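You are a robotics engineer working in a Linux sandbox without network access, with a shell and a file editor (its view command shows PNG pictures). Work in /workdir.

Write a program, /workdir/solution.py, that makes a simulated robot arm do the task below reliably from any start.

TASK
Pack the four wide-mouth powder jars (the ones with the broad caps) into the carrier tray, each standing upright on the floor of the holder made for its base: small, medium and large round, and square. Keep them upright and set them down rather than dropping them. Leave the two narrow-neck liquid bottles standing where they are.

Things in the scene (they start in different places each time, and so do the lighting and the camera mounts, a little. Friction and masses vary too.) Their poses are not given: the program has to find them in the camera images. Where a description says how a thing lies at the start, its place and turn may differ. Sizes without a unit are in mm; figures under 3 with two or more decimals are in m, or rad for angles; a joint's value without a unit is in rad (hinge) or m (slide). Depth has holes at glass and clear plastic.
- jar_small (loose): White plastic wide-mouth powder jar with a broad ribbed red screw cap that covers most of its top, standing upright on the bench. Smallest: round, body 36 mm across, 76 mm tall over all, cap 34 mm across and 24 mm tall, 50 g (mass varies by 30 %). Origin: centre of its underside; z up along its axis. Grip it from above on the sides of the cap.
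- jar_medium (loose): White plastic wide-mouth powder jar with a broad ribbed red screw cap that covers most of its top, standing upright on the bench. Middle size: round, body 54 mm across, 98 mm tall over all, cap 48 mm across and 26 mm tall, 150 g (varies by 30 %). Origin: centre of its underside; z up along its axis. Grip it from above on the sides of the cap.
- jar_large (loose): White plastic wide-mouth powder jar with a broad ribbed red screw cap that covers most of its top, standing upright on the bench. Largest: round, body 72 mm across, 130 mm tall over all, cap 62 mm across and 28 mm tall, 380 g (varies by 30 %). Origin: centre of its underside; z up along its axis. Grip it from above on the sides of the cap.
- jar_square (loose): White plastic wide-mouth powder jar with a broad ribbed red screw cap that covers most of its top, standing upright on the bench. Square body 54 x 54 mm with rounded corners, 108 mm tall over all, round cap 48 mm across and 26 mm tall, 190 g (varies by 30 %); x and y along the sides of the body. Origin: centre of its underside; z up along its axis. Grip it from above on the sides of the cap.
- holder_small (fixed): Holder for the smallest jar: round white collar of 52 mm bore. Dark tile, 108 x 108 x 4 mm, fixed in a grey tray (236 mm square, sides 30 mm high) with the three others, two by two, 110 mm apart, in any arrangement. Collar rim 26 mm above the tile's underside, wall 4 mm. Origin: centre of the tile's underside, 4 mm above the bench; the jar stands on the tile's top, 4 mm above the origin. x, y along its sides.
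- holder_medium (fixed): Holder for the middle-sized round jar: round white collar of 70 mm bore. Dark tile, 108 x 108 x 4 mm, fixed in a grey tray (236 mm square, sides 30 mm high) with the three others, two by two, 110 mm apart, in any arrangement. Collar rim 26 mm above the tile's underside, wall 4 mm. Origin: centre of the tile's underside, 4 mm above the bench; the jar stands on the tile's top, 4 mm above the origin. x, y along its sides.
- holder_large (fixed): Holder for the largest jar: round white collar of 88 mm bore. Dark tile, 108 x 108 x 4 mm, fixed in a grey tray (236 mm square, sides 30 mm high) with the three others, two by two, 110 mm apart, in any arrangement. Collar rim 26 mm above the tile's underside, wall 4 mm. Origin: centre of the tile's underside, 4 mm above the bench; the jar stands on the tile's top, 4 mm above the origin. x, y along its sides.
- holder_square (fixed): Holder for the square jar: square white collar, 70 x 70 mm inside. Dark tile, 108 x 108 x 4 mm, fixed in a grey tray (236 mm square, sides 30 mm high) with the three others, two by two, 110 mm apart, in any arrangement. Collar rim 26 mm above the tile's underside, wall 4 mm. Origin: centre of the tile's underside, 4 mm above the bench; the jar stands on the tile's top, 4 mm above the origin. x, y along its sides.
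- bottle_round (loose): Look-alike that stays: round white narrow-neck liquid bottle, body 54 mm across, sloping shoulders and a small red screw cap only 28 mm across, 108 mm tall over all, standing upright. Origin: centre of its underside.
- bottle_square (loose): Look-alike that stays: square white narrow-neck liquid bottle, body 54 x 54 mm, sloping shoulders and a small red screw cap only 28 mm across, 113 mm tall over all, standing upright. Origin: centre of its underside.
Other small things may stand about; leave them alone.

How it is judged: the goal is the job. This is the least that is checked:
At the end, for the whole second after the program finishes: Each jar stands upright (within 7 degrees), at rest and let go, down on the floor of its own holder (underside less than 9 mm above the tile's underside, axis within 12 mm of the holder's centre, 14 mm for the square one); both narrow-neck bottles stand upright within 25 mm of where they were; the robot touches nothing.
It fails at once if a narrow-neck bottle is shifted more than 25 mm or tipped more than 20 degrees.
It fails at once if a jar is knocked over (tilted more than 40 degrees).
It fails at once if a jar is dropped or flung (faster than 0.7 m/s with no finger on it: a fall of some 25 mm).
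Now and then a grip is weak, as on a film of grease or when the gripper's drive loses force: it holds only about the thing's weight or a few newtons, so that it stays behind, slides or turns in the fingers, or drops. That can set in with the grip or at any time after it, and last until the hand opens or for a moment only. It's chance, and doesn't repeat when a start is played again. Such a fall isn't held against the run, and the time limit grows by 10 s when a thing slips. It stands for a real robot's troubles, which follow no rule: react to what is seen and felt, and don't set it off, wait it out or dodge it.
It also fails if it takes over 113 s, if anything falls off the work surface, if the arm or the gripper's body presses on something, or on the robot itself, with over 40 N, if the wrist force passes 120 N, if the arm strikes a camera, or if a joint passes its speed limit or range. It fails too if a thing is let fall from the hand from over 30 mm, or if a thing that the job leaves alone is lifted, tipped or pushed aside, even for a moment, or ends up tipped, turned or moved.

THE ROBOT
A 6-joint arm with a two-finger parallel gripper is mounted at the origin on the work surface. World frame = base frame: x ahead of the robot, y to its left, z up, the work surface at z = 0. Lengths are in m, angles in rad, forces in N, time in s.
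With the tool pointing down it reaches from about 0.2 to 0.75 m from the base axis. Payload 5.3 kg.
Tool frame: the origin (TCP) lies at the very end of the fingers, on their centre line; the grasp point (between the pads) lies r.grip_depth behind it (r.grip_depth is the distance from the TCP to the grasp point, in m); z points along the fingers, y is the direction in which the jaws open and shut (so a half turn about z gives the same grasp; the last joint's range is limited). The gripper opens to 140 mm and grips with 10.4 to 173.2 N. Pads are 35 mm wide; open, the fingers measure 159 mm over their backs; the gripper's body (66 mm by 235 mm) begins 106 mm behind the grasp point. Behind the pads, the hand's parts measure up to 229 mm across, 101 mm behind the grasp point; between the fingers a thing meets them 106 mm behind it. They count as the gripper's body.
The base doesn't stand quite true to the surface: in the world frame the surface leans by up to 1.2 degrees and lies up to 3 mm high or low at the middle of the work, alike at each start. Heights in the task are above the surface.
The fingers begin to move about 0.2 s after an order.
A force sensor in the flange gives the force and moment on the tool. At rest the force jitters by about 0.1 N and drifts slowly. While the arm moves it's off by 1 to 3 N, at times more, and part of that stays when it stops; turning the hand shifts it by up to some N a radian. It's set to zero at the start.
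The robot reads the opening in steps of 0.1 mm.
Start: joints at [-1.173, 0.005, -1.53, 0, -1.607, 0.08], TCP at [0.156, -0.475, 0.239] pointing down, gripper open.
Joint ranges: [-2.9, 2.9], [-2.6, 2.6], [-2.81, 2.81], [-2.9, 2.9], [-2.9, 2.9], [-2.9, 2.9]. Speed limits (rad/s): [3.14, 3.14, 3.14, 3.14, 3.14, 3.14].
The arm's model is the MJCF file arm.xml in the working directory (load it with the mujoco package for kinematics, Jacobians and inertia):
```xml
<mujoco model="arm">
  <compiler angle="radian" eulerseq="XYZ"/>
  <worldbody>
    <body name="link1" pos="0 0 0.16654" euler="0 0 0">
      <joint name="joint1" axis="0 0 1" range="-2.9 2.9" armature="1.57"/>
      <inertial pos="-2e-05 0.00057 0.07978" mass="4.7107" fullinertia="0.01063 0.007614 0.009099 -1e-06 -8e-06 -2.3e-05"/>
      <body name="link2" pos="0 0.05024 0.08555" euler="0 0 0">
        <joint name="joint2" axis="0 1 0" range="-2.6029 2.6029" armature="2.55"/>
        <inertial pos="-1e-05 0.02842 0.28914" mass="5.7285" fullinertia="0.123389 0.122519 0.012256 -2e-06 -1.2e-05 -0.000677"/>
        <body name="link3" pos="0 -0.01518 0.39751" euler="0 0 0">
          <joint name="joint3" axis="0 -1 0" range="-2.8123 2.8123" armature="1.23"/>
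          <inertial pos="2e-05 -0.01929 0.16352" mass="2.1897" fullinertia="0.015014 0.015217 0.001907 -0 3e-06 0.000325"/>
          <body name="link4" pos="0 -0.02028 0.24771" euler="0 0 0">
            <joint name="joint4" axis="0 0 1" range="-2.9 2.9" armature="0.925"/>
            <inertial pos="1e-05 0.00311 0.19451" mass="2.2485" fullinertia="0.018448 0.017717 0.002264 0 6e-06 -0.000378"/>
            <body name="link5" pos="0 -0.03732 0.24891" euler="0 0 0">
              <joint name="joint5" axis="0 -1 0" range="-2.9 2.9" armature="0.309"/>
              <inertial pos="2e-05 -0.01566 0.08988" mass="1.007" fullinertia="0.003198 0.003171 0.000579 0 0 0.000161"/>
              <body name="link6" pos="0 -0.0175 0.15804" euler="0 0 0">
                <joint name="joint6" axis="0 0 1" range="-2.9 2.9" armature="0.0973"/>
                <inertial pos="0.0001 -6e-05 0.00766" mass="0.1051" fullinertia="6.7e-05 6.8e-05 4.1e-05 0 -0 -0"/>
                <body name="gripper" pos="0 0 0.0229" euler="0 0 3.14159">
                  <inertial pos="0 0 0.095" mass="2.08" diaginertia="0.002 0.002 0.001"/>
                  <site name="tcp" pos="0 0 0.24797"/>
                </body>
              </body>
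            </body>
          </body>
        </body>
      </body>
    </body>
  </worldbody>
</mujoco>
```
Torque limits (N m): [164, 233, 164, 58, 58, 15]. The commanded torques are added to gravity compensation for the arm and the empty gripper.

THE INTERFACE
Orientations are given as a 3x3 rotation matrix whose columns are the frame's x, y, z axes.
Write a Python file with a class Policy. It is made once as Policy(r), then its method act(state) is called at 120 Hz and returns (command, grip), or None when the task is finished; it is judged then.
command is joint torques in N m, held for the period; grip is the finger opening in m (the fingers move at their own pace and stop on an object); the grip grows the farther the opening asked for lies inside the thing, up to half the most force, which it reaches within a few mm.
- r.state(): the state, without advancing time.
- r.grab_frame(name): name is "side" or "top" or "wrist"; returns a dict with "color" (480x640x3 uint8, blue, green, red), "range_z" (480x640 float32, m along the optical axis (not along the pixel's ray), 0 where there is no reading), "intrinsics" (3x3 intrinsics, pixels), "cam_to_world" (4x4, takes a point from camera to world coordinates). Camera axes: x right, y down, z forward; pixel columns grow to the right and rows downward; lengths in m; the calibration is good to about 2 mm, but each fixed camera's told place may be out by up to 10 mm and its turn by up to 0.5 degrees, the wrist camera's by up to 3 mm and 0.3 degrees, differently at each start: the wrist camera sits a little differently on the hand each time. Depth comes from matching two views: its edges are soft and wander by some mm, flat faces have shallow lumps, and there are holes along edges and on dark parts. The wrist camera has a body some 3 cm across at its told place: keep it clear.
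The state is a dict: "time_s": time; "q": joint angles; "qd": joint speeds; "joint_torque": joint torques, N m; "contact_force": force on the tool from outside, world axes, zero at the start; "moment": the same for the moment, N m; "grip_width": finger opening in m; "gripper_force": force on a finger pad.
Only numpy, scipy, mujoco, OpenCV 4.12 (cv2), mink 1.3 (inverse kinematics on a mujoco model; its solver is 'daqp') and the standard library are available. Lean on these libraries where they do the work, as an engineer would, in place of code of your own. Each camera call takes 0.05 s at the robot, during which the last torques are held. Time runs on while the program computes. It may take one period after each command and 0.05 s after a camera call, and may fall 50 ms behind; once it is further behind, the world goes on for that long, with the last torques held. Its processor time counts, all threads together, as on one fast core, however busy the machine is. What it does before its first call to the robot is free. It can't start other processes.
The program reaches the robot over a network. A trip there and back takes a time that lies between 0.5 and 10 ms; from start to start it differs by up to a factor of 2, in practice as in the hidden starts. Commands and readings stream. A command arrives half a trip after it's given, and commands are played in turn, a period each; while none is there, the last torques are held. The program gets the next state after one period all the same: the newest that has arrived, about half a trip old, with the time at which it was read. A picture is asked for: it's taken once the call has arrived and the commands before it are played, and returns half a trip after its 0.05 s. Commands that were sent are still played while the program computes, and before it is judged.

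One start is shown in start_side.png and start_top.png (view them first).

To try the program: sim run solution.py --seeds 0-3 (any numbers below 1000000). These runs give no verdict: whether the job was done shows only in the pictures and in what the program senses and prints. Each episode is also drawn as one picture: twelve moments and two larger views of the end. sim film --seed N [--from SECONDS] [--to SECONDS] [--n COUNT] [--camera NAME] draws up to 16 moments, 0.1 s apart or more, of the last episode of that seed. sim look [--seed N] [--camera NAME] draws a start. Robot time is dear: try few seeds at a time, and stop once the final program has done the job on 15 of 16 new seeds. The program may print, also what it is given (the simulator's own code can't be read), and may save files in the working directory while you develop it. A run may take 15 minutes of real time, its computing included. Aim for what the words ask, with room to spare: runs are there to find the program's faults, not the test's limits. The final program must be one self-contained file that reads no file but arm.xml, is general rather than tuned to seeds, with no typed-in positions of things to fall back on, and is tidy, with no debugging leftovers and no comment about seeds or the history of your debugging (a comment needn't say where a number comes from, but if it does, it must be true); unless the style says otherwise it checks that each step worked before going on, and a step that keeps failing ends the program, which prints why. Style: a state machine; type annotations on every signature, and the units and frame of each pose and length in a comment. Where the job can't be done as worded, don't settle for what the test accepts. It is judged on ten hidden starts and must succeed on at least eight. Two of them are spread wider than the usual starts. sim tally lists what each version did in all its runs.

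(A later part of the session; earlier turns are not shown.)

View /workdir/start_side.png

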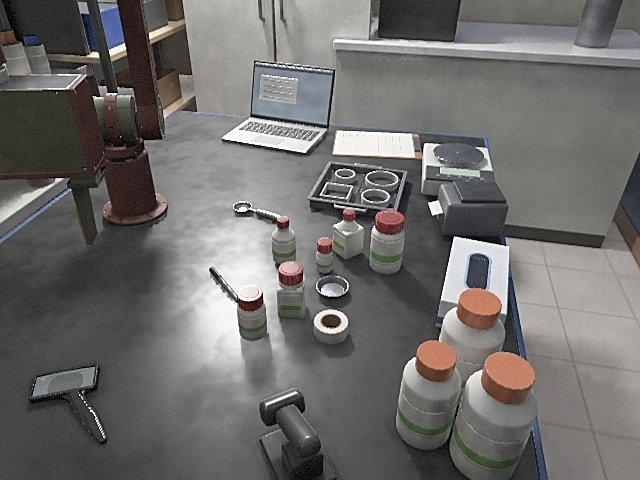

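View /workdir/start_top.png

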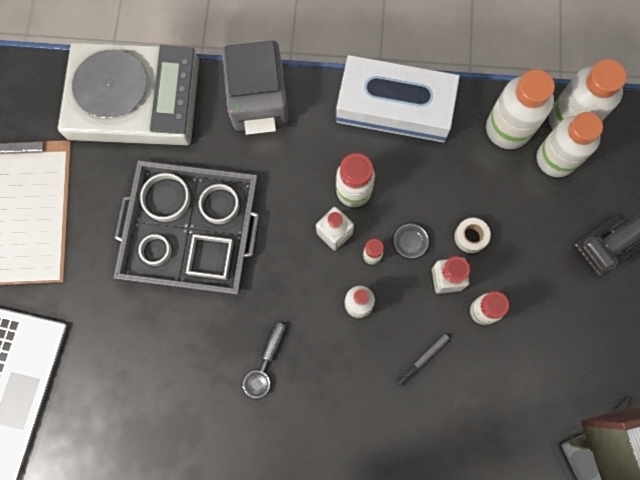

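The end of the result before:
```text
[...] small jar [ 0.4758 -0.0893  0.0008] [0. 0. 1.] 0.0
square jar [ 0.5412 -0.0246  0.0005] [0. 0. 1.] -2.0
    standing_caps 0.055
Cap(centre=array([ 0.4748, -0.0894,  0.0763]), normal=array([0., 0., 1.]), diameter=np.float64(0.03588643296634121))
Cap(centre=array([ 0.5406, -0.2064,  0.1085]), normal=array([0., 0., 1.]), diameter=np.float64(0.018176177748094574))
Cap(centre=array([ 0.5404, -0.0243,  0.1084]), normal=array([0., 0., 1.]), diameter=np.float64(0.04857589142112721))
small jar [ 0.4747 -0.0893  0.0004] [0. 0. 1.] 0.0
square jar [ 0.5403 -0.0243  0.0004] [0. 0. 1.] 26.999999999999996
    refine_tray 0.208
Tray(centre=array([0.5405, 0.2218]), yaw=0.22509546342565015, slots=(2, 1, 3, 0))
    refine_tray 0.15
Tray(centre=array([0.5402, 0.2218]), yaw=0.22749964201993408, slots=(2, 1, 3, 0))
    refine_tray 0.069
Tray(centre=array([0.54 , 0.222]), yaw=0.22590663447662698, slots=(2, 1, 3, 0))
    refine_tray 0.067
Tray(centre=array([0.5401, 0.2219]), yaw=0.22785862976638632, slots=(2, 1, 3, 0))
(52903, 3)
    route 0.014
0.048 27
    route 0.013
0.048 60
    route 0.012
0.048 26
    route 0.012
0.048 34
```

```bash
cd /workdir; cat > dev/sq.py <<'E'
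import sys;sys.path.insert(0,'.')
import numpy as np,solution as S,time,pickle,glob,cv2
fr,log=pickle.load(open(glob.glob('dev/probe_*.pkl')[0],'rb'))
B=S.fit_bench(fr[3:8],.002);rows=[]
for i in (4,5):
    w=S.View(fr[i],np.linalg.inv(B));P=w.points[w.valid&(w.step<.01)]-[.5405,-.0244,0];P=P[(np.abs(P[:,:2]).max(1)<.05)&(P[:,2]>.01)]
    ims=[]
    for xy in (P[:,:2],np.c_[P[:,0],.06-P[:,2]]):
        im=np.full((600,600,3),255,'u1');c=cv2.applyColorMap(np.clip(P[:,2]/.11*255,0,255).astype('u1')[:,None],cv2.COLORMAP_TURBO)[:,0]
        for p,cc in zip(xy,c): cv2.circle(im,(int(300+p[0]*5000),int(300+p[1]*5000)),1,cc.tolist(),-1)
        ims.append(im)
    c=fr[i]['color'][230:410,(160 if i==4 else 290):][:,:180];ims.append(cv2.resize(c,(600,600)))
    rows.append(np.hstack(ims))
cv2.imwrite('m.png',np.vstack(rows))
E
python dev/sq.py
```

View /workdir/m.png

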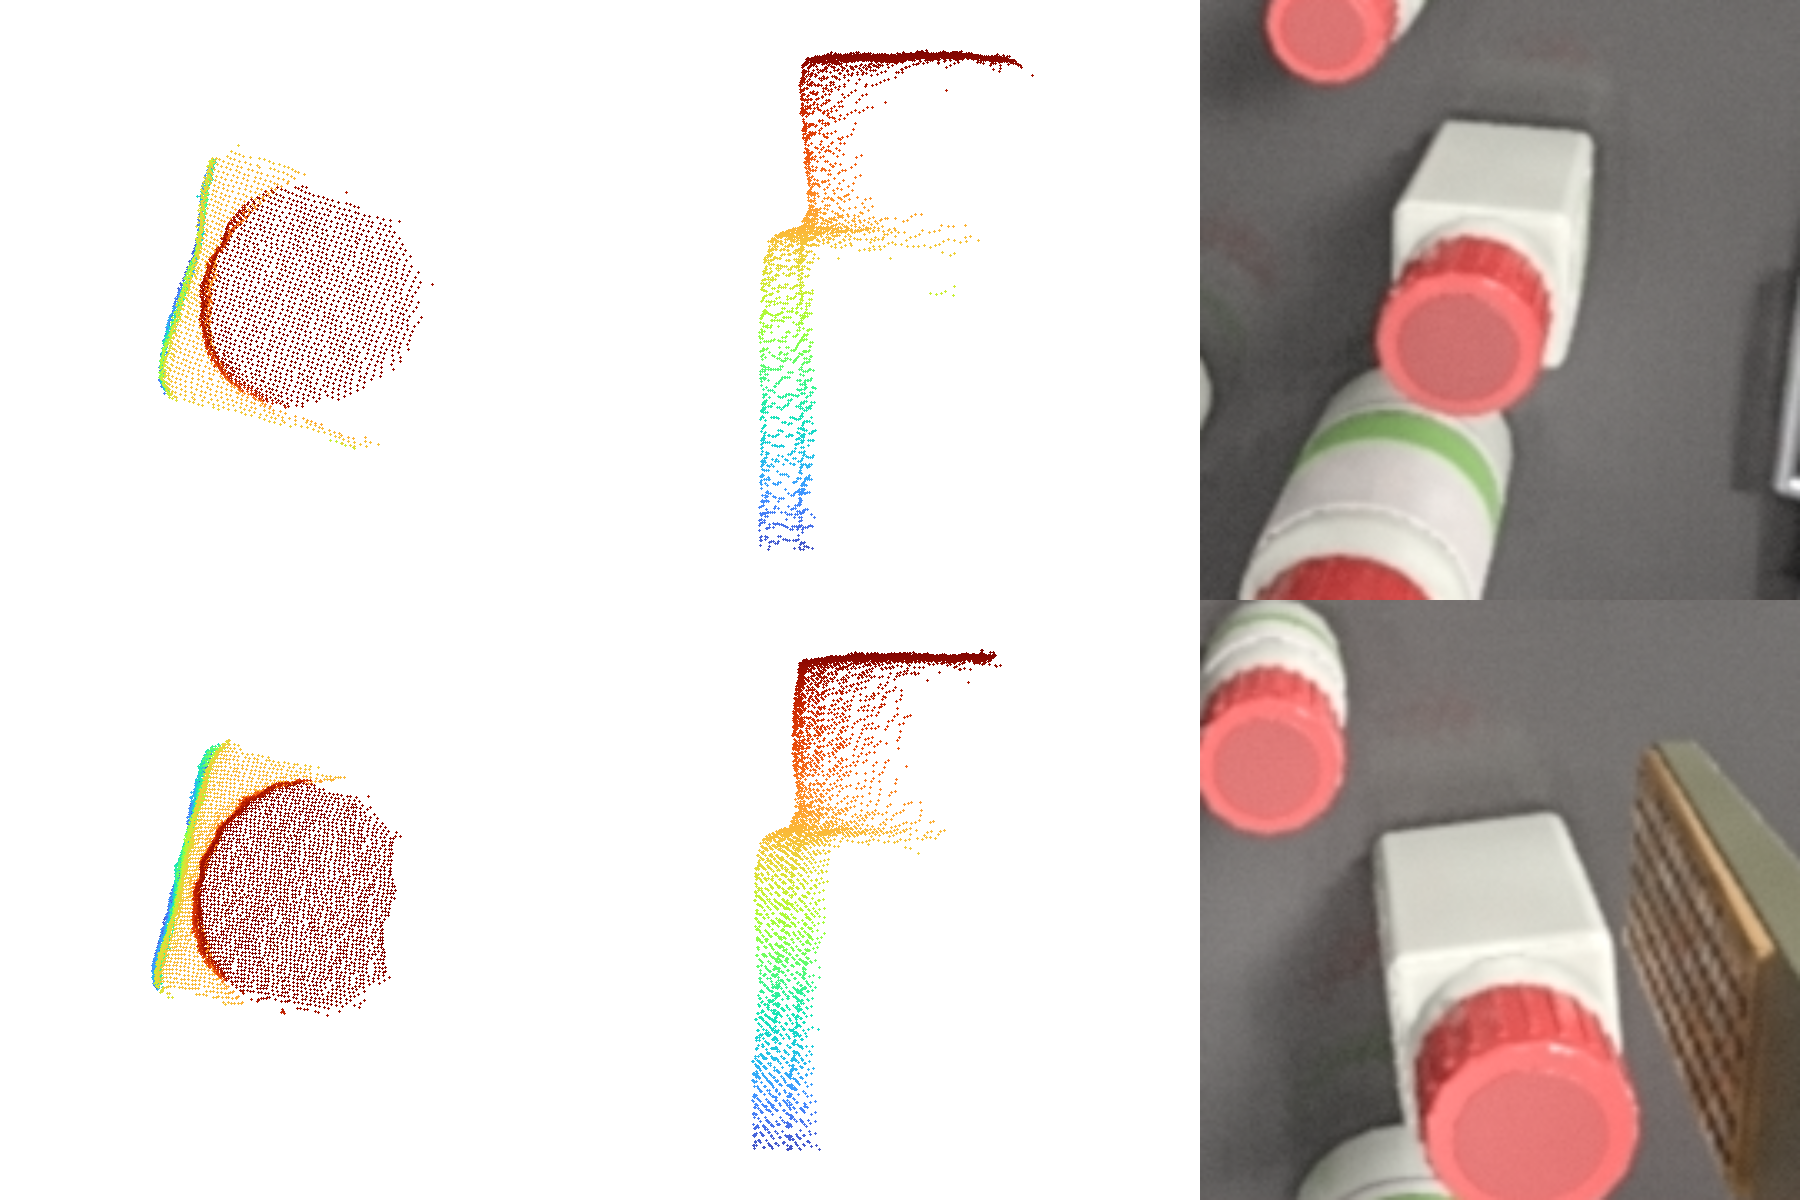

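```bash
cd /workdir; cat > dev/sq.py <<'E'
import sys;sys.path.insert(0,'.')
import numpy as np,solution as S,time,pickle,glob,cv2
fr,log=pickle.load(open(glob.glob('dev/probe_*.pkl')[0],'rb'))
B=S.fit_bench(fr[3:8],.002);rows=[]
for i,(r,c) in ((4,(190,150)),(5,(210,260)),(7,(130,120)),(11,(130,120))):
    w=S.View(fr[i],np.linalg.inv(B));h=w.points[r:r+200,c:c+200,2];im=cv2.resize(fr[i]['color'][r:r+200,c:c+200],None,fx=4,fy=4,interpolation=cv2.INTER_CUBIC)
    h=cv2.resize(h,None,fx=4,fy=4)
    for lv,col in ((.02,(255,0,0)),(.07,(0,200,0)),(.104,(0,0,0))):
        cs,_=cv2.findContours(((h>lv)&(h<.15)).astype('u1'),cv2.RETR_LIST,1);cv2.drawContours(im,cs,-1,col,1)
    rows.append(im)
cv2.imwrite('m.png',np.vstack([np.hstack(rows[:2]),np.hstack(rows[2:])]))
E
python dev/sq.py
```

View /workdir/m.png

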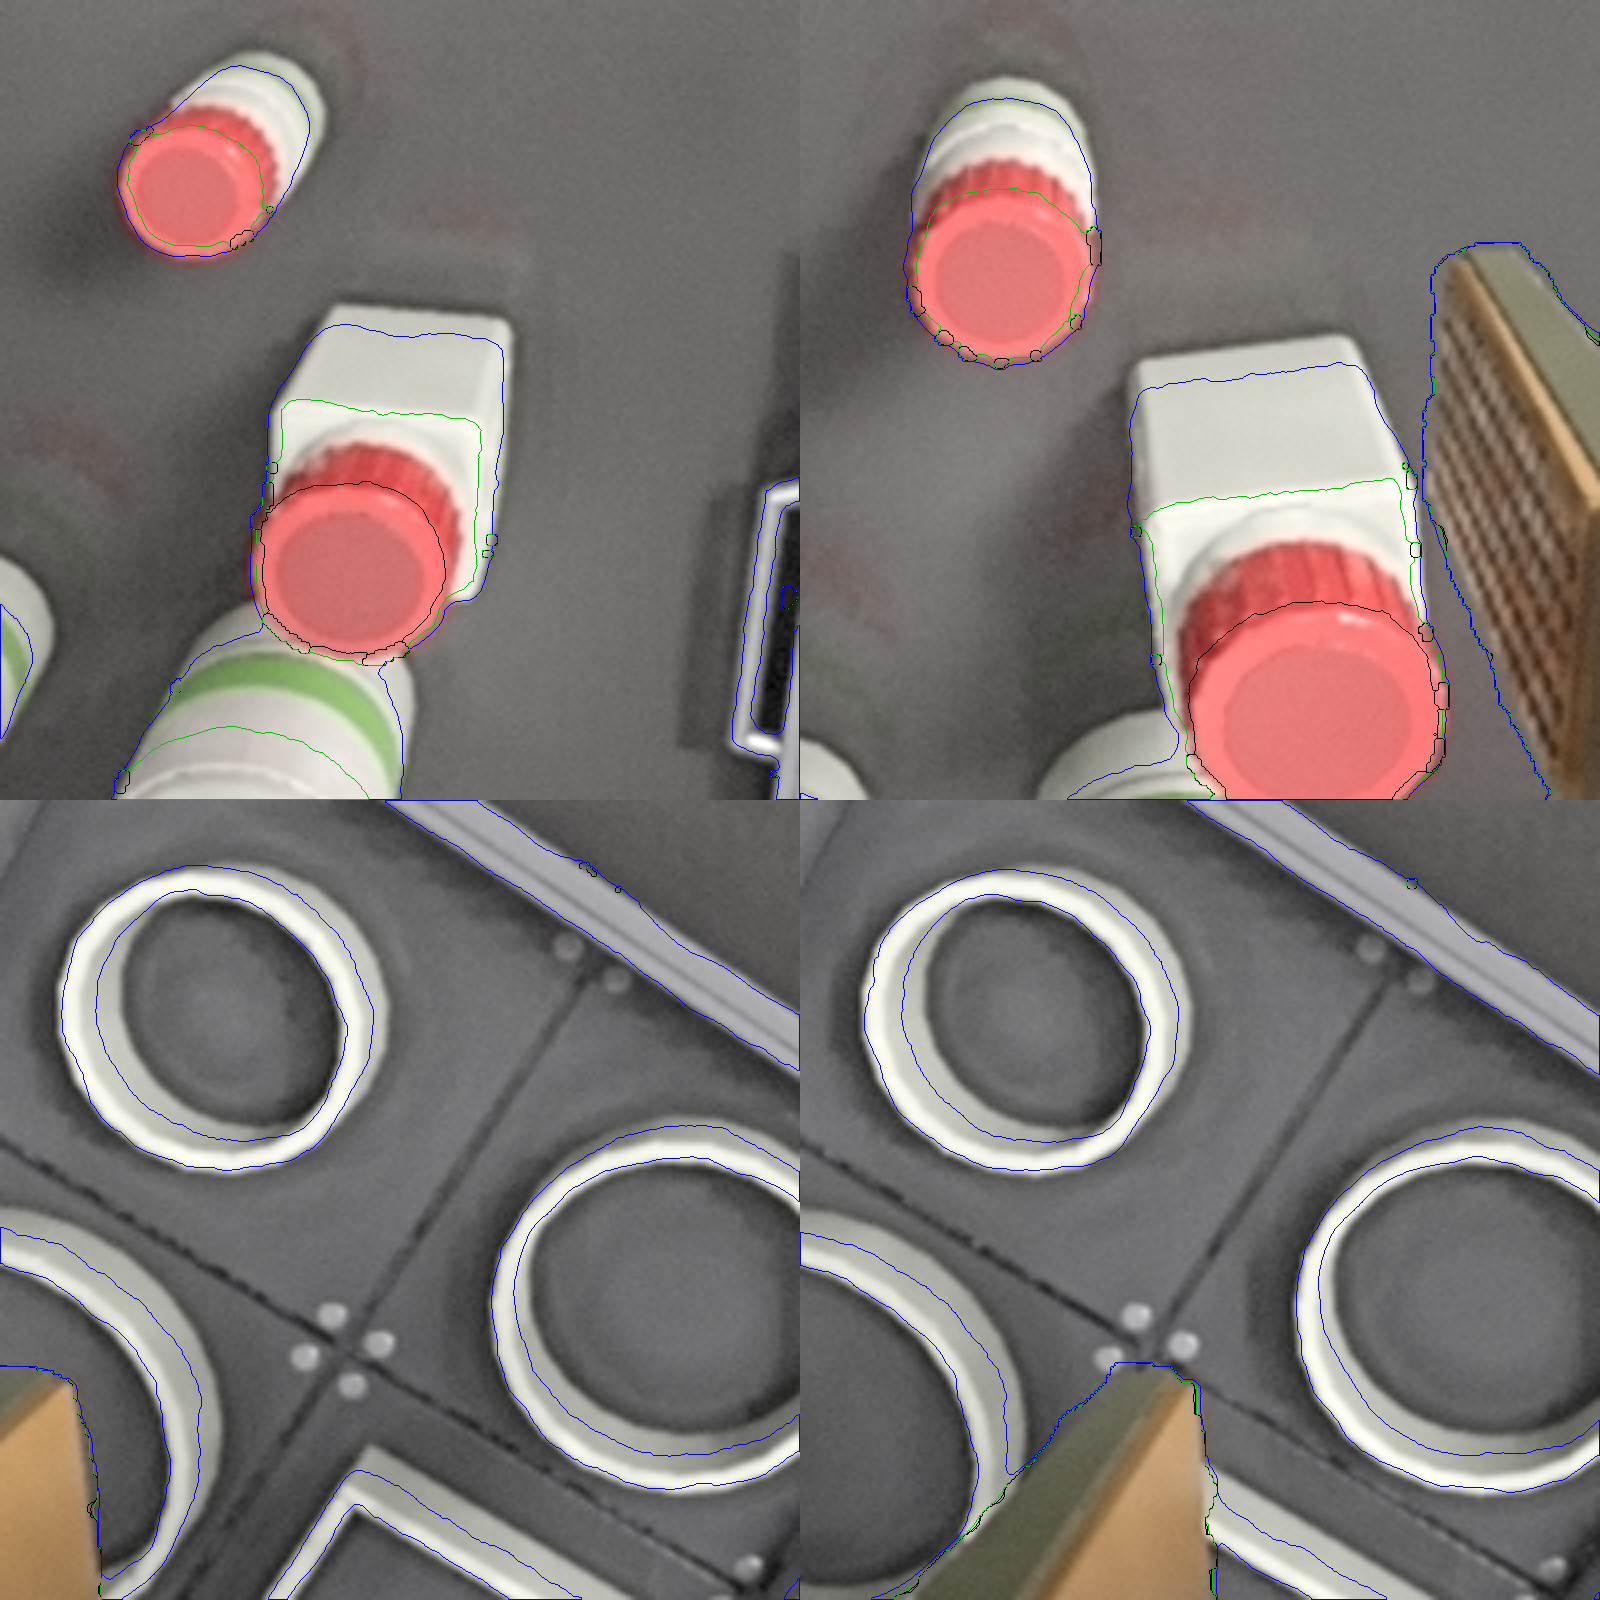

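```bash
cd /workdir; python - <<'E'
s=open('solution.py').read()
a=s.index('    outline = resample(np.vstack([outline, outline[:1]])');b=s.index('def resample')
s=s[:a]+'''    # The outline is the hull of the top face and of the cap's lower edge as projected onto it.
    # It is compared with that model by how far each reaches in every direction.
    angles = np.linspace(0, 2 * np.pi, 48, endpoint=False)
    directions = np.c_[np.cos(angles), np.sin(angles)]
    reach = (outline @ directions.T).max(axis=0)
    eye = apply(np.linalg.inv(face), view.camera[:3, 3])
    shrink = eye[2] / (eye[2] + height)

    def misfit(circle: Array) -> Array:
        upper = directions @ circle[:2] + circle[2]
        lower = shrink * upper + (1 - shrink) * directions @ eye[:2]
        return np.maximum(upper, lower) - reach

    start = [0.0, 0.0, reach.mean()]
    x, y, radius = least_squares(misfit, start, loss="cauchy", f_scale=0.001, max_nfev=20).x
    return Cap(apply(face, np.array([x, y, 0.0])), face[:3, 2], 2 * radius)


'''+s[b:]
s=s.replace('''def measure_cap(view: View, blob: Array, level: bool) -> Cap | None:
    """Fit a disc to a red patch. If level, its face is taken to be parallel to the bench."""''','''def measure_cap(view: View, blob: Array, height: float, level: bool) -> Cap | None:
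    """Fit a cylinder of given height (m) to a red patch; if level, it is taken to be upright."""''')
s=s.replace("measure_cap(view, blob, level=True)","measure_cap(view, blob, 0.023, level=True)").replace("measure_cap(view, blob, level=False)","measure_cap(view, blob, kind.cap_height, level=False)")
s=s.replace("np.minimum(np.abs(gap), 0.004).sum()","np.minimum(np.abs(gap - np.median(gap)), 0.003).sum()")
open('solution.py','w').write(s)
E
python dev/per.py | grep -v '^ '
cat > dev/mk.py <<'E'
import sys
extra=open(sys.argv[1]).read() if len(sys.argv)>1 else ''
open('dev/rec.py','w').write(open('solution.py').read()+'''
import pickle,time
np.set_printoptions(precision=4,suppress=True,linewidth=160)
class Rec:
    def __init__(s,r,p): s.r=r;s.p=p;s.fr=[]
    def state(s): return s.r.state()
    def grab_frame(s,n):
        f=s.r.grab_frame(n);p=s.p;s.fr.append(dict(f,name=n,t=p.now,state=p.state.name,jar=p.jar.name,bench=p.bench,err=p.camera_error.copy(),tool=p.tool(),held=p.held,poses={k.name:v for k,v in p.poses.items()},tray=p.tray and (p.tray.centre,p.tray.yaw,p.tray.slots)));return f
Base=Policy
class Policy(Base):
    def __init__(s,r):
        s.rec=Rec(r,s);super().__init__(s.rec);s.log=[];s.last=None;s.ev=[]
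    def check_held(s):
        ok=yield from super().check_held();p=s.poses[s.jar]
        seat=s.tray.seat(s.jar)
        s.ev.append(f'{s.now:.1f} held {s.state.name} {s.jar.name} {ok} cap_in_tool {1e3*cap_top(s.jar,s.held).round(4)} tilt {np.degrees(tilt(p)):.1f} z {1e3*p[2,3]:.1f} yaw {np.degrees(wrap(heading(p[:3,0])-s.tray.yaw,np.pi/2)):.1f} F {s.sensed["gripper_force"]:.0f} w {s.sensed["grip_width"]:.4f}')
        return ok
    def is_seated(s,v,k):
        ok=super().is_seated(v,k);p=s.poses[k]
        m=f'{s.now:.1f} seated {k.name} {ok} {1e3*(cap_top(k,p)-cap_top(k,s.tray.seat(k))).round(4)} yaw {np.degrees(wrap(heading(p[:3,0])-s.tray.yaw,np.pi/2))*k.square:.0f}';s.ev.append(m)
        if s.state is State.REVIEW: print(m)
        return ok
    def act(s,st):
        try: c=super().act(st)
        except Exception:
            import traceback;print(traceback.format_exc());c=None
        if s.state!=s.last: s.last=s.state;s.ev.append(f'{s.now:.1f} -> {s.state.name} {s.jar.name}')
        if c is None:
            n=f'dev/r{int(time.time()*10)%1000000}.pkl';print(n,'cam',s.camera_error,'fric',(s.arm.friction/s.arm.COULOMB).round(2),'n',s.bench[:3,2])
            pickle.dump((s.rec.fr,np.array(s.log),s.ev,s.bench,s.clutter),open(n,'wb'));return None
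        s.log.append(np.r_[st['time_s'],st['q'],st['qd'],s.arm.q,c[0],st['contact_force'],st['grip_width'],st['gripper_force'],s.grip,s.state.value,st['moment']])
        return c
'''+extra)
E
cat > dev/lg.py <<'E'
import sys;sys.path.insert(0,'.')
import numpy as np,solution as S,pickle
from plot import plot
fr,L,ev,B,cl=pickle.load(open(sys.argv[1],'rb'))
lo,hi=(float(x) for x in sys.argv[2:4]) if len(sys.argv)>2 else (0,999)
print('\n'.join(e for e in ev if lo<=float(e.split()[0])<=hi))
L=L[(L[:,0]>lo)&(L[:,0]<hi)];a=S.Arm();P=np.array([(np.linalg.inv(B)@a.forward(q))[:3,3] for q in L[:,1:7]]);Q=np.array([(np.linalg.inv(B)@a.forward(q))[:3,3] for q in L[:,13:19]])
plot(L[:,0],[('err mm',1e3*(Q-P)),('z',P[:,2]),('qd',L[:,7:13]),('tau',L[:,19:25]),('F',L[:,25:28]),('w',L[:,[28,30]]),('gf',L[:,29]),('dt',np.r_[0,np.diff(L[:,0])])],'m.png',H=170)
E
python dev/mk.py; sim run dev/rec.py --seeds 1
```

```text
[[ 0.9999 -0.0001  0.0162  0.    ]
Cap(centre=array([ 0.6463, -0.0124,  0.1282]), normal=array([0., 0., 1.]), diameter=np.float64(0.06304235239173372))
Cap(centre=array([ 0.6541, -0.116 ,  0.098 ]), normal=array([0., 0., 1.]), diameter=np.float64(0.04922486657962945))
Cap(centre=array([ 0.537 , -0.0082,  0.1062]), normal=array([0., 0., 1.]), diameter=np.float64(0.048187645482814546))
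Cap(centre=array([ 0.5272, -0.1928,  0.109 ]), normal=array([0., 0., 1.]), diameter=np.float64(0.02526109601863144))
Cap(centre=array([ 0.4694, -0.0729,  0.0764]), normal=array([0., 0., 1.]), diameter=np.float64(0.035185166942128074))
Cap(centre=array([ 0.446 , -0.3314,  0.112 ]), normal=array([0., 0., 1.]), diameter=np.float64(0.024402833879851638))
Tray(centre=array([0.528, 0.236]), yaw=np.float64(0.20943951023931956), slots=(2, 1, 3, 0))
[[ 0.9999 -0.0001  0.0118  0.    ]
Cap(centre=array([ 0.4543, -0.3501,  0.1133]), normal=array([0., 0., 1.]), diameter=np.float64(0.025509089611429073))
Cap(centre=array([ 0.4763, -0.0892,  0.0761]), normal=array([0., 0., 1.]), diameter=np.float64(0.033251406082499005))
Cap(centre=array([ 0.5387, -0.0186,  0.1075]), normal=array([0., 0., 1.]), diameter=np.float64(0.0365987954839129))
Cap(centre=array([ 0.5369, -0.21  ,  0.1077]), normal=array([0., 0., 1.]), diameter=np.float64(0.025592653250552506))
small jar [ 0.4762 -0.0892  0.0003] [0. 0. 1.] 0.0
Cap(centre=array([ 0.4776, -0.0899,  0.0766]), normal=array([0., 0., 1.]), diameter=np.float64(0.03413550129875314))
Cap(centre=array([ 0.538 , -0.2108,  0.1085]), normal=array([0., 0., 1.]), diameter=np.float64(0.025808634086033858))
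Cap(centre=array([ 0.5436, -0.0244,  0.1085]), normal=array([0., 0., 1.]), diameter=np.float64(0.04723697752041124))
Cap(centre=array([ 0.6633, -0.1314,  0.0988]), normal=array([0., 0., 1.]), diameter=np.float64(0.047809364671132185))
small jar [ 0.4775 -0.0903  0.0007] [0. 0. 1.] 0.0
medium jar [ 0.6645 -0.13    0.001 ] [0. 0. 1.] 0.0
square jar [ 0.5443 -0.0245  0.0006] [0. 0. 1.] 14.999999999999998
Cap(centre=array([ 0.4766, -0.0894,  0.0763]), normal=array([0., 0., 1.]), diameter=np.float64(0.03357342018352416))
Cap(centre=array([ 0.5382, -0.2081,  0.1085]), normal=array([0., 0., 1.]), diameter=np.float64(0.02275474125465395))
Cap(centre=array([ 0.5425, -0.0239,  0.1084]), normal=array([0., 0., 1.]), diameter=np.float64(0.04747931635533232))
small jar [ 0.4765 -0.0892  0.0005] [0. 0. 1.] 0.0
square jar [ 0.5434 -0.0235  0.0004] [0. 0. 1.] 13.0
Tray(centre=array([0.5405, 0.2218]), yaw=0.22509546342565015, slots=(2, 1, 3, 0))
Tray(centre=array([0.5402, 0.2218]), yaw=0.22749964201993408, slots=(2, 1, 3, 0))
Tray(centre=array([0.54 , 0.222]), yaw=0.22590663447662698, slots=(2, 1, 3, 0))
Tray(centre=array([0.5401, 0.2219]), yaw=0.22785862976638632, slots=(2, 1, 3, 0))
(52903, 3)
0.048 27
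0.048 59
0.048 25
0.048 34
seed 1: ran (23.45 s, 0.68 s of it while the program computed)
  peaks (forces smoothed over 0.04 s; joint_speed as a share of its limit): {'wrist_N': 9.32, 'joint_speed': 0.72}
  printed:
    21.2 s: CARRY: the medium jar slipped on the way
    22.1 s: gave up in RECOVER: the medium jar is lost
    dev/r137067.pkl cam [-0.0003 -0.003  -0.    ] fric [1.03 1.11 1.04 0.9  1.06 1.04] n [0.0121 0.0143 0.9998]
seed 1 drawn, picture: /workdir/pics/film_2_1.png
1 run
```

```bash
cd /workdir; python dev/lg.py dev/r137067.pkl
```

View /workdir/m.png

View /workdir/pics/film_2_1.png

```text
0.0 -> SURVEY small jar
0.1 -> CALIBRATE small jar
7.0 -> CHOOSE small jar
7.3 -> LOCATE square jar
8.4 -> GRASP square jar
9.8 -> CARRY square jar
10.5 held CARRY square jar True cap_in_tool [  0.3   0.4 -22. ] tilt 0.0 z 47.9 yaw 1.0 F 87 w 0.0459
12.7 held CARRY square jar True cap_in_tool [  0.3   0.3 -21.9] tilt 0.0 z 48.0 yaw -0.0 F 87 w 0.0459
12.7 -> LOWER square jar
14.0 held LOWER square jar True cap_in_tool [  0.4   0.6 -21.9] tilt 0.0 z 8.8 yaw -0.0 F 87 w 0.0459
14.0 -> RELEASE square jar
15.1 -> INSPECT square jar
15.1 seated square jar True [ 0.2 -0.3  0.5] yaw -2
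15.1 -> CHOOSE square jar
15.2 -> LOCATE medium jar
16.7 -> GRASP medium jar
18.2 -> CARRY medium jar
18.9 held CARRY medium jar True cap_in_tool [  0.2   0.3 -22. ] tilt 0.0 z 48.0 yaw -13.0 F 87 w 0.0458
21.2 -> RECOVER medium jar
22.1 seated medium jar False [ 189.5 -394.8   40. ] yaw -0
```

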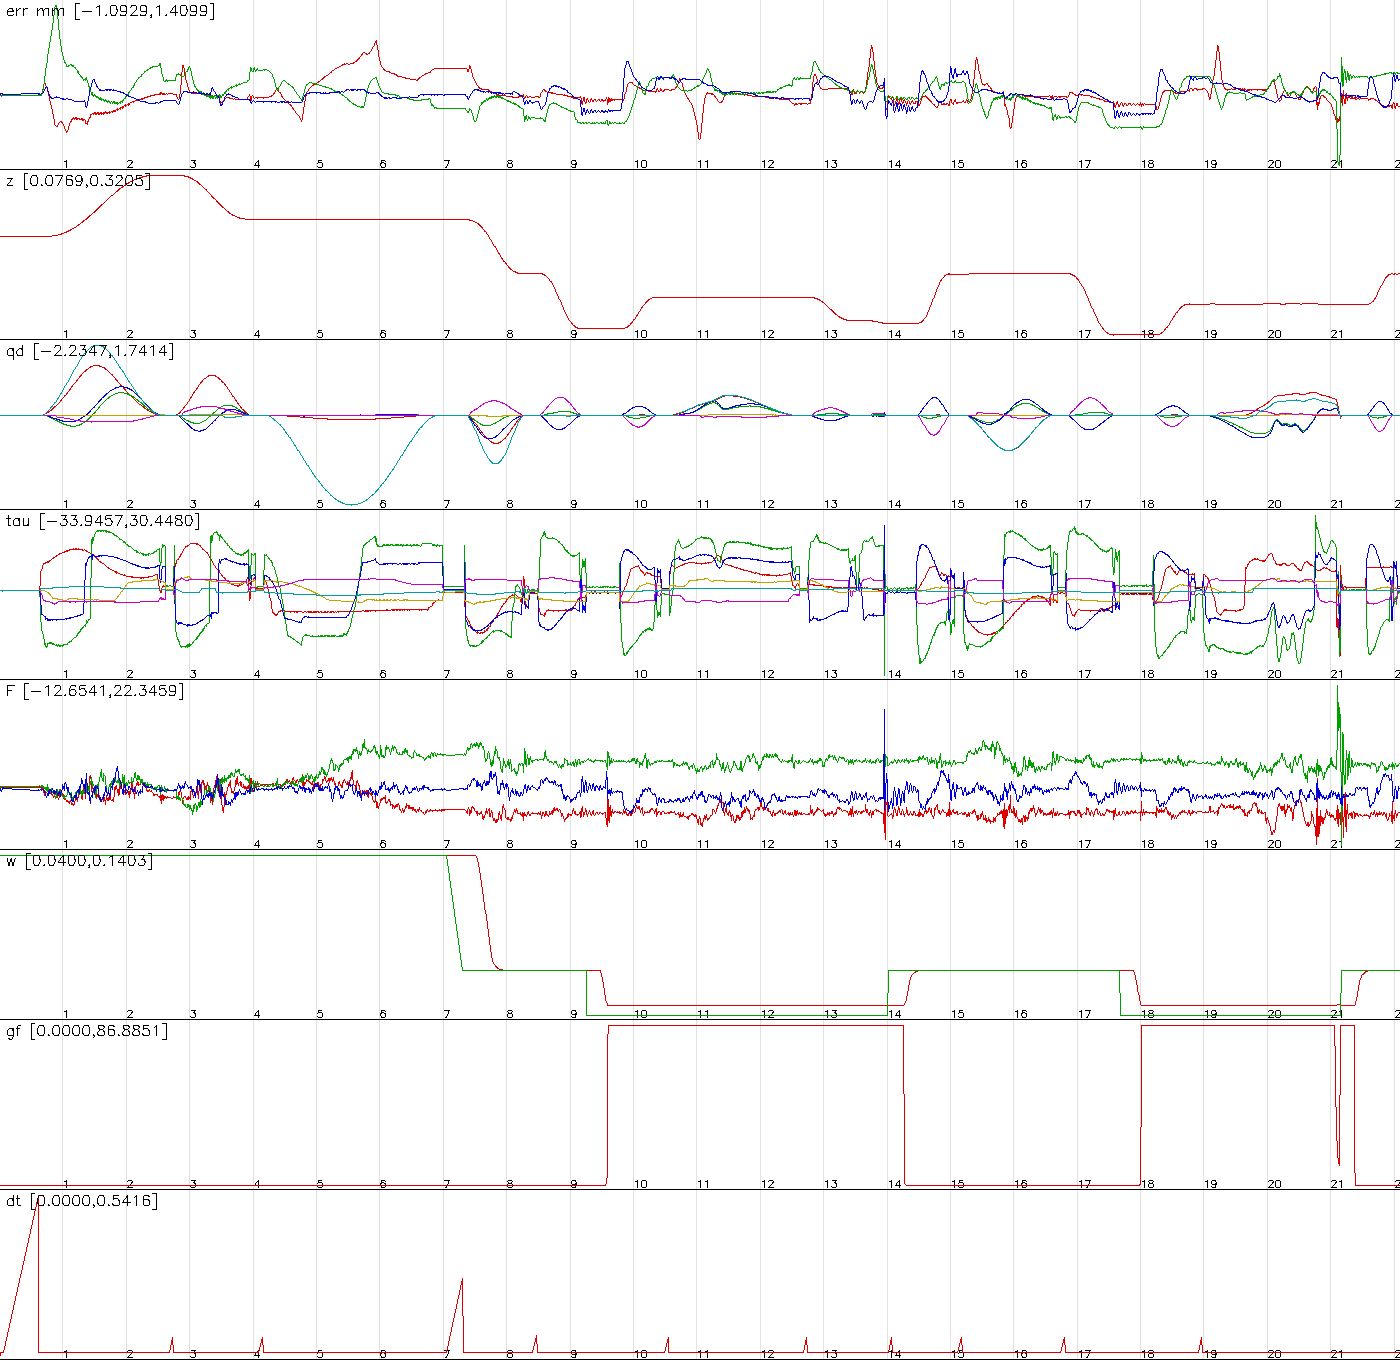

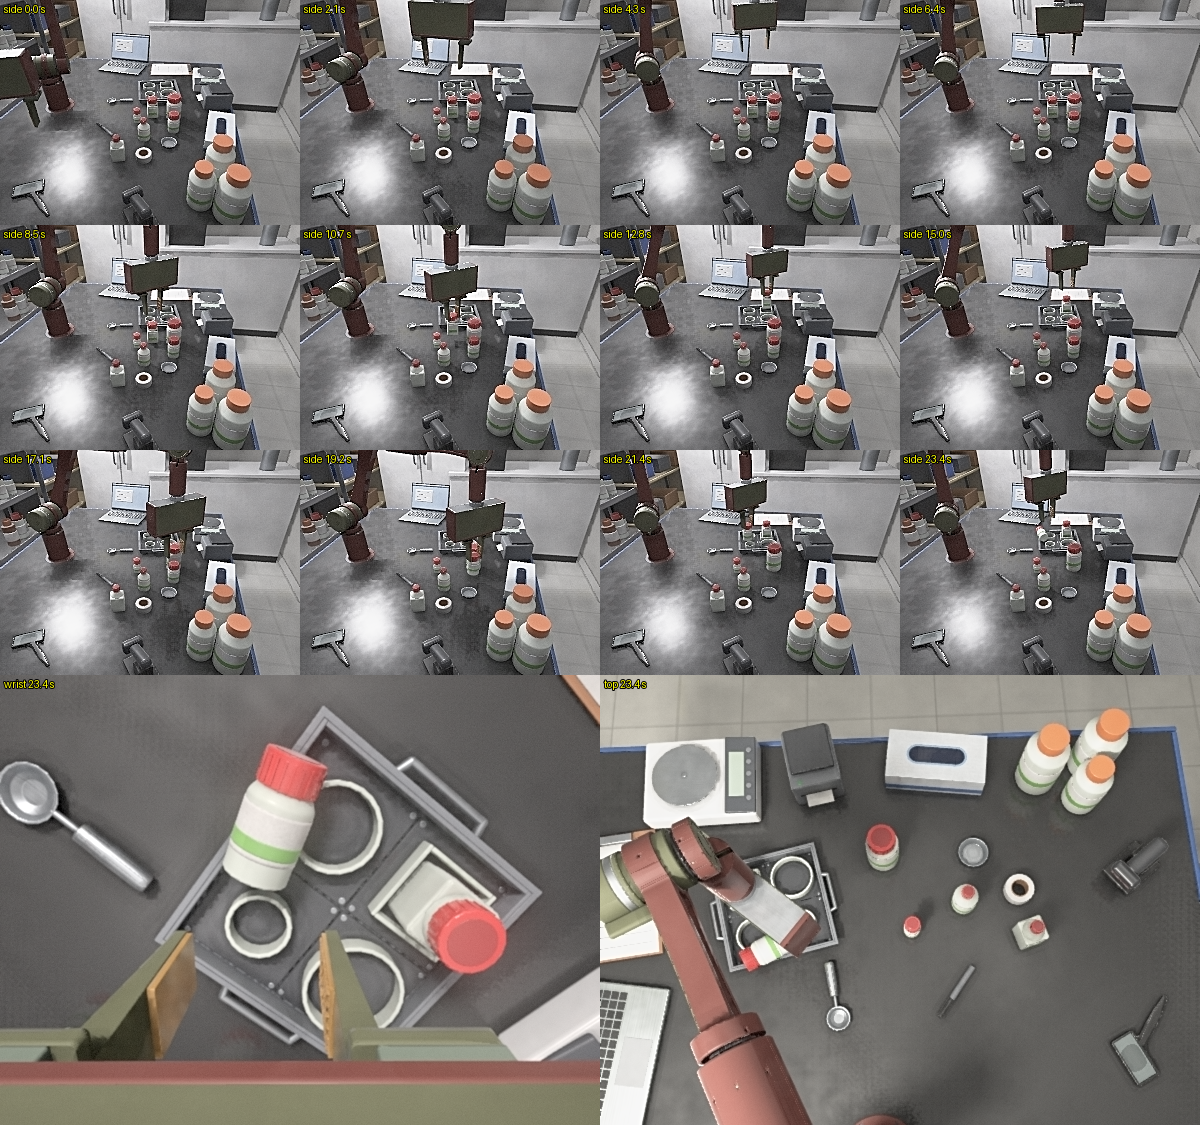

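```bash
cd /workdir; python dev/lg.py dev/r137067.pkl 13 15 >/dev/null; cp m.png m2.png; python dev/lg.py dev/r137067.pkl 19.8 21.6; python -c "
import pickle,numpy as np
np.set_printoptions(precision=4,suppress=True,linewidth=160)
L=pickle.load(open('dev/r137067.pkl','rb'))[1];print(L[(L[:,0]>20.95)&(L[:,0]<21.2)][:,[0,25,26,27,28,29]])"
```

View /workdir/m.png

View /workdir/m2.png

```text
21.2 -> RECOVER medium jar
[[ 20.9583  -6.2043   4.6934  -2.4099   0.0458  86.5893]
 [ 20.9667  -6.215    4.3075  -2.1268   0.0458  86.5903]
 [ 20.975   -6.147    4.9258  -1.4833   0.0458  86.59  ]
 [ 20.9833  -5.647    4.4007  -2.2122   0.0458  86.5915]
 [ 20.9917  -6.317    5.1537  -2.342    0.0458  86.591 ]
 [ 21.      -6.6018   6.2056  -1.6194   0.0458  86.5896]
 [ 21.0083  -5.947    6.3794  -0.7633   0.0458  86.591 ]
 [ 21.0167  -6.3875   4.9046  -0.9761   0.0458  86.591 ]
 [ 21.025   -6.3866   5.6777  -1.5735   0.0458  86.5892]
 [ 21.0333  -6.2733   4.9772  -2.1102   0.0458  86.5904]
 [ 21.0417  -6.4079   4.4695  -1.0062   0.0458  86.5891]
 [ 21.05    -6.1781   4.8632  -1.6951   0.0458  86.5887]
 [ 21.0583  -7.0797   4.4208  -1.4967   0.0458  86.5905]
 [ 21.0667  -6.7707   4.4225  -1.3372   0.0459  64.8908]
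 [ 21.075   -7.2298   4.2272  -1.2237   0.046   48.6114]
 [ 21.0833  -6.6158   3.8468  -2.4268   0.0462  36.41  ]
 [ 21.0917  -6.0367   4.0751  -1.9353   0.0462  27.2734]
 [ 21.1     -4.0201  12.0529  -1.6915   0.0463  20.4581]
 [ 21.1083  -7.3274  22.3459  -2.4797   0.0463  16.2052]
 [ 21.1167  -8.6585  15.0889  -2.1103   0.0464  13.7733]
 [ 21.125   -4.8317  12.329   -1.1786   0.0464  12.3084]
 [ 21.1333  -6.3072  13.3143  -1.8374   0.0464  11.3593]
 [ 21.1417  -5.8503  17.4143  -1.96     0.0464  10.7279]
 [ 21.15    -8.075   14.8008  -3.4697   0.0459  86.7042]
 [ 21.1583  -5.5182   6.1742  -2.3944   0.0458  86.7357]
 [ 21.1667  -8.9631   0.5275  -3.7921   0.0458  86.6482]
 [ 21.175   -7.0335 -12.6541   0.0881   0.0458  86.6087]
 [ 21.1833   1.3522   2.842   -3.9511   0.0458  86.6121]
 [ 21.1917  -4.337   11.8696  -2.0897   0.0458  86.6052]]
```

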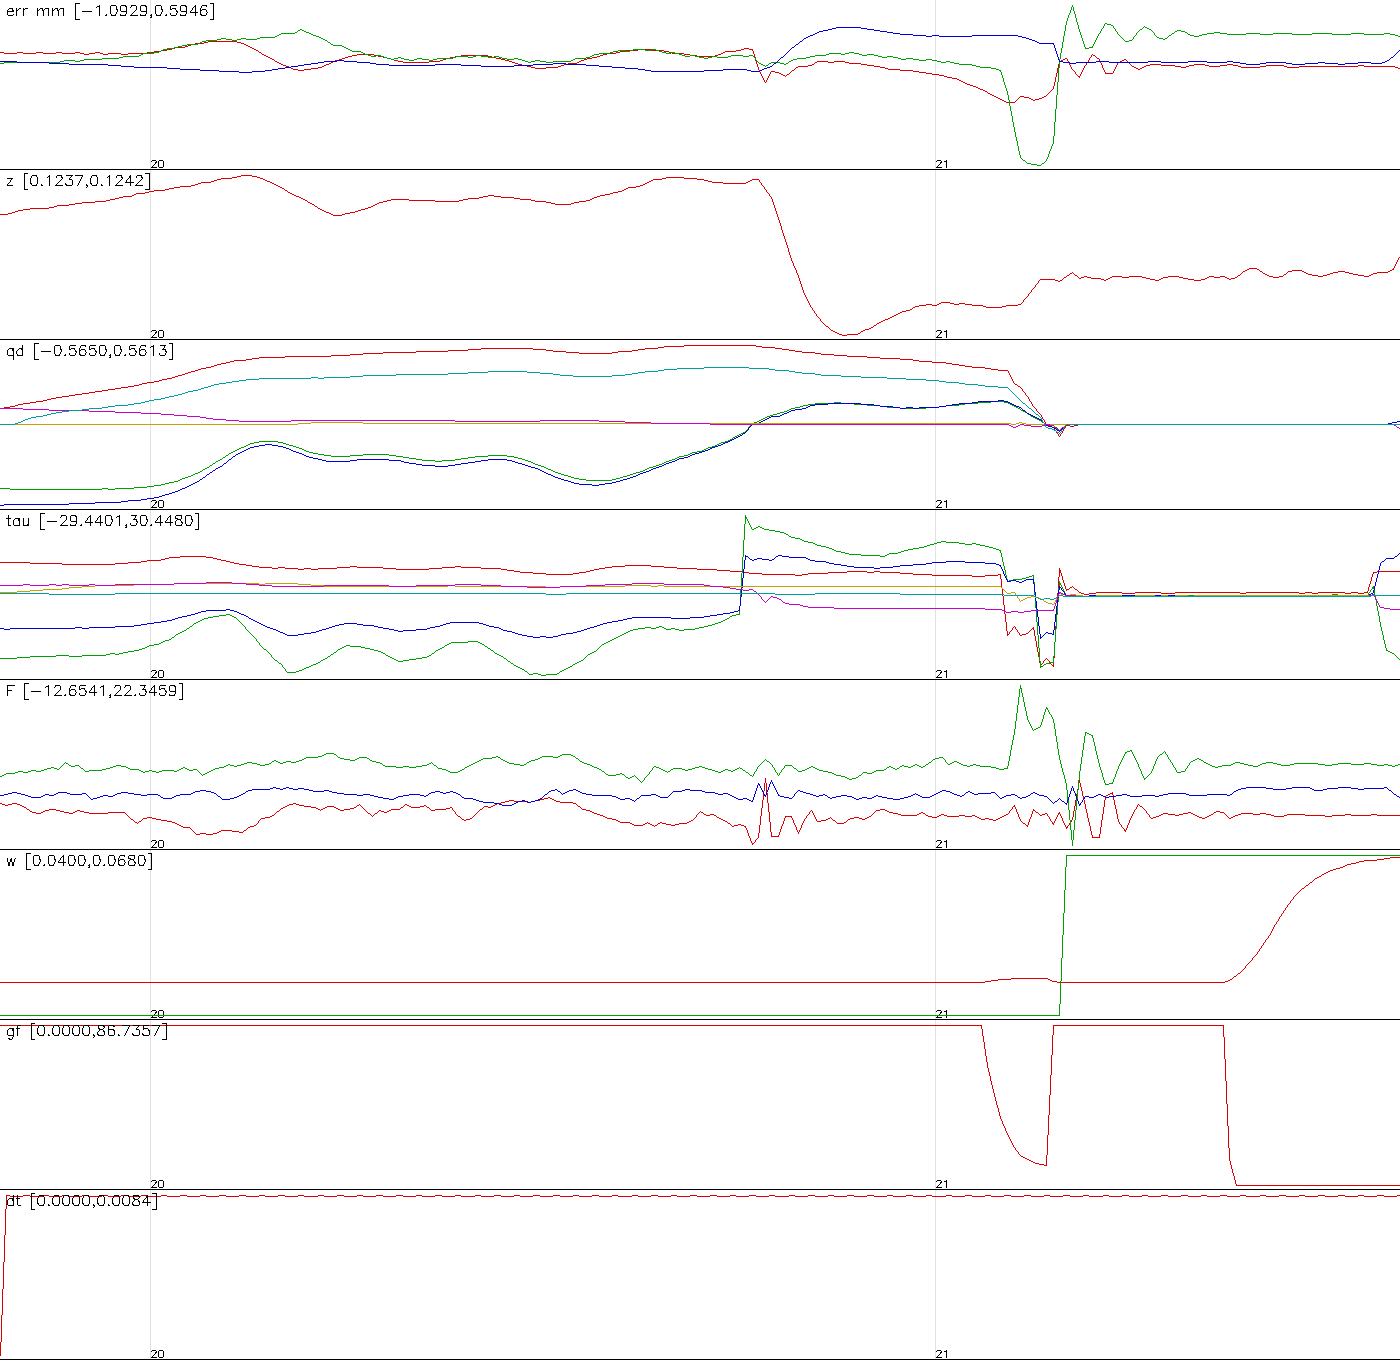

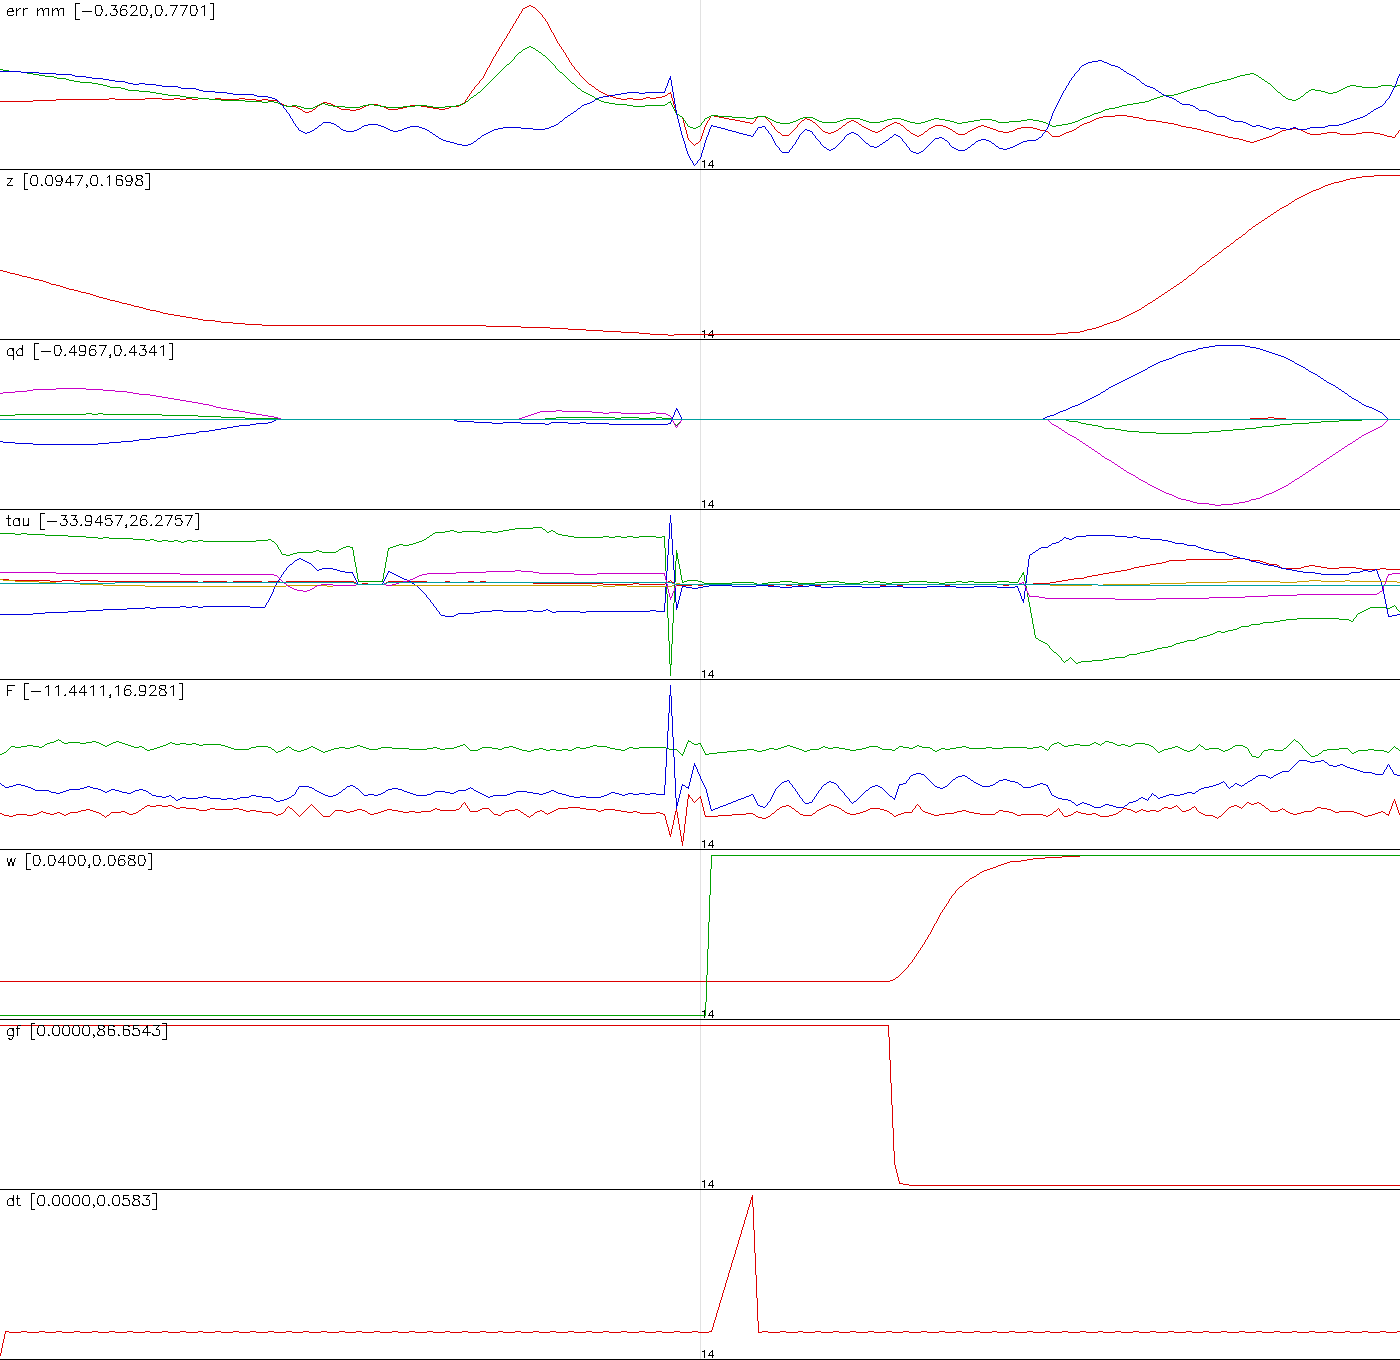

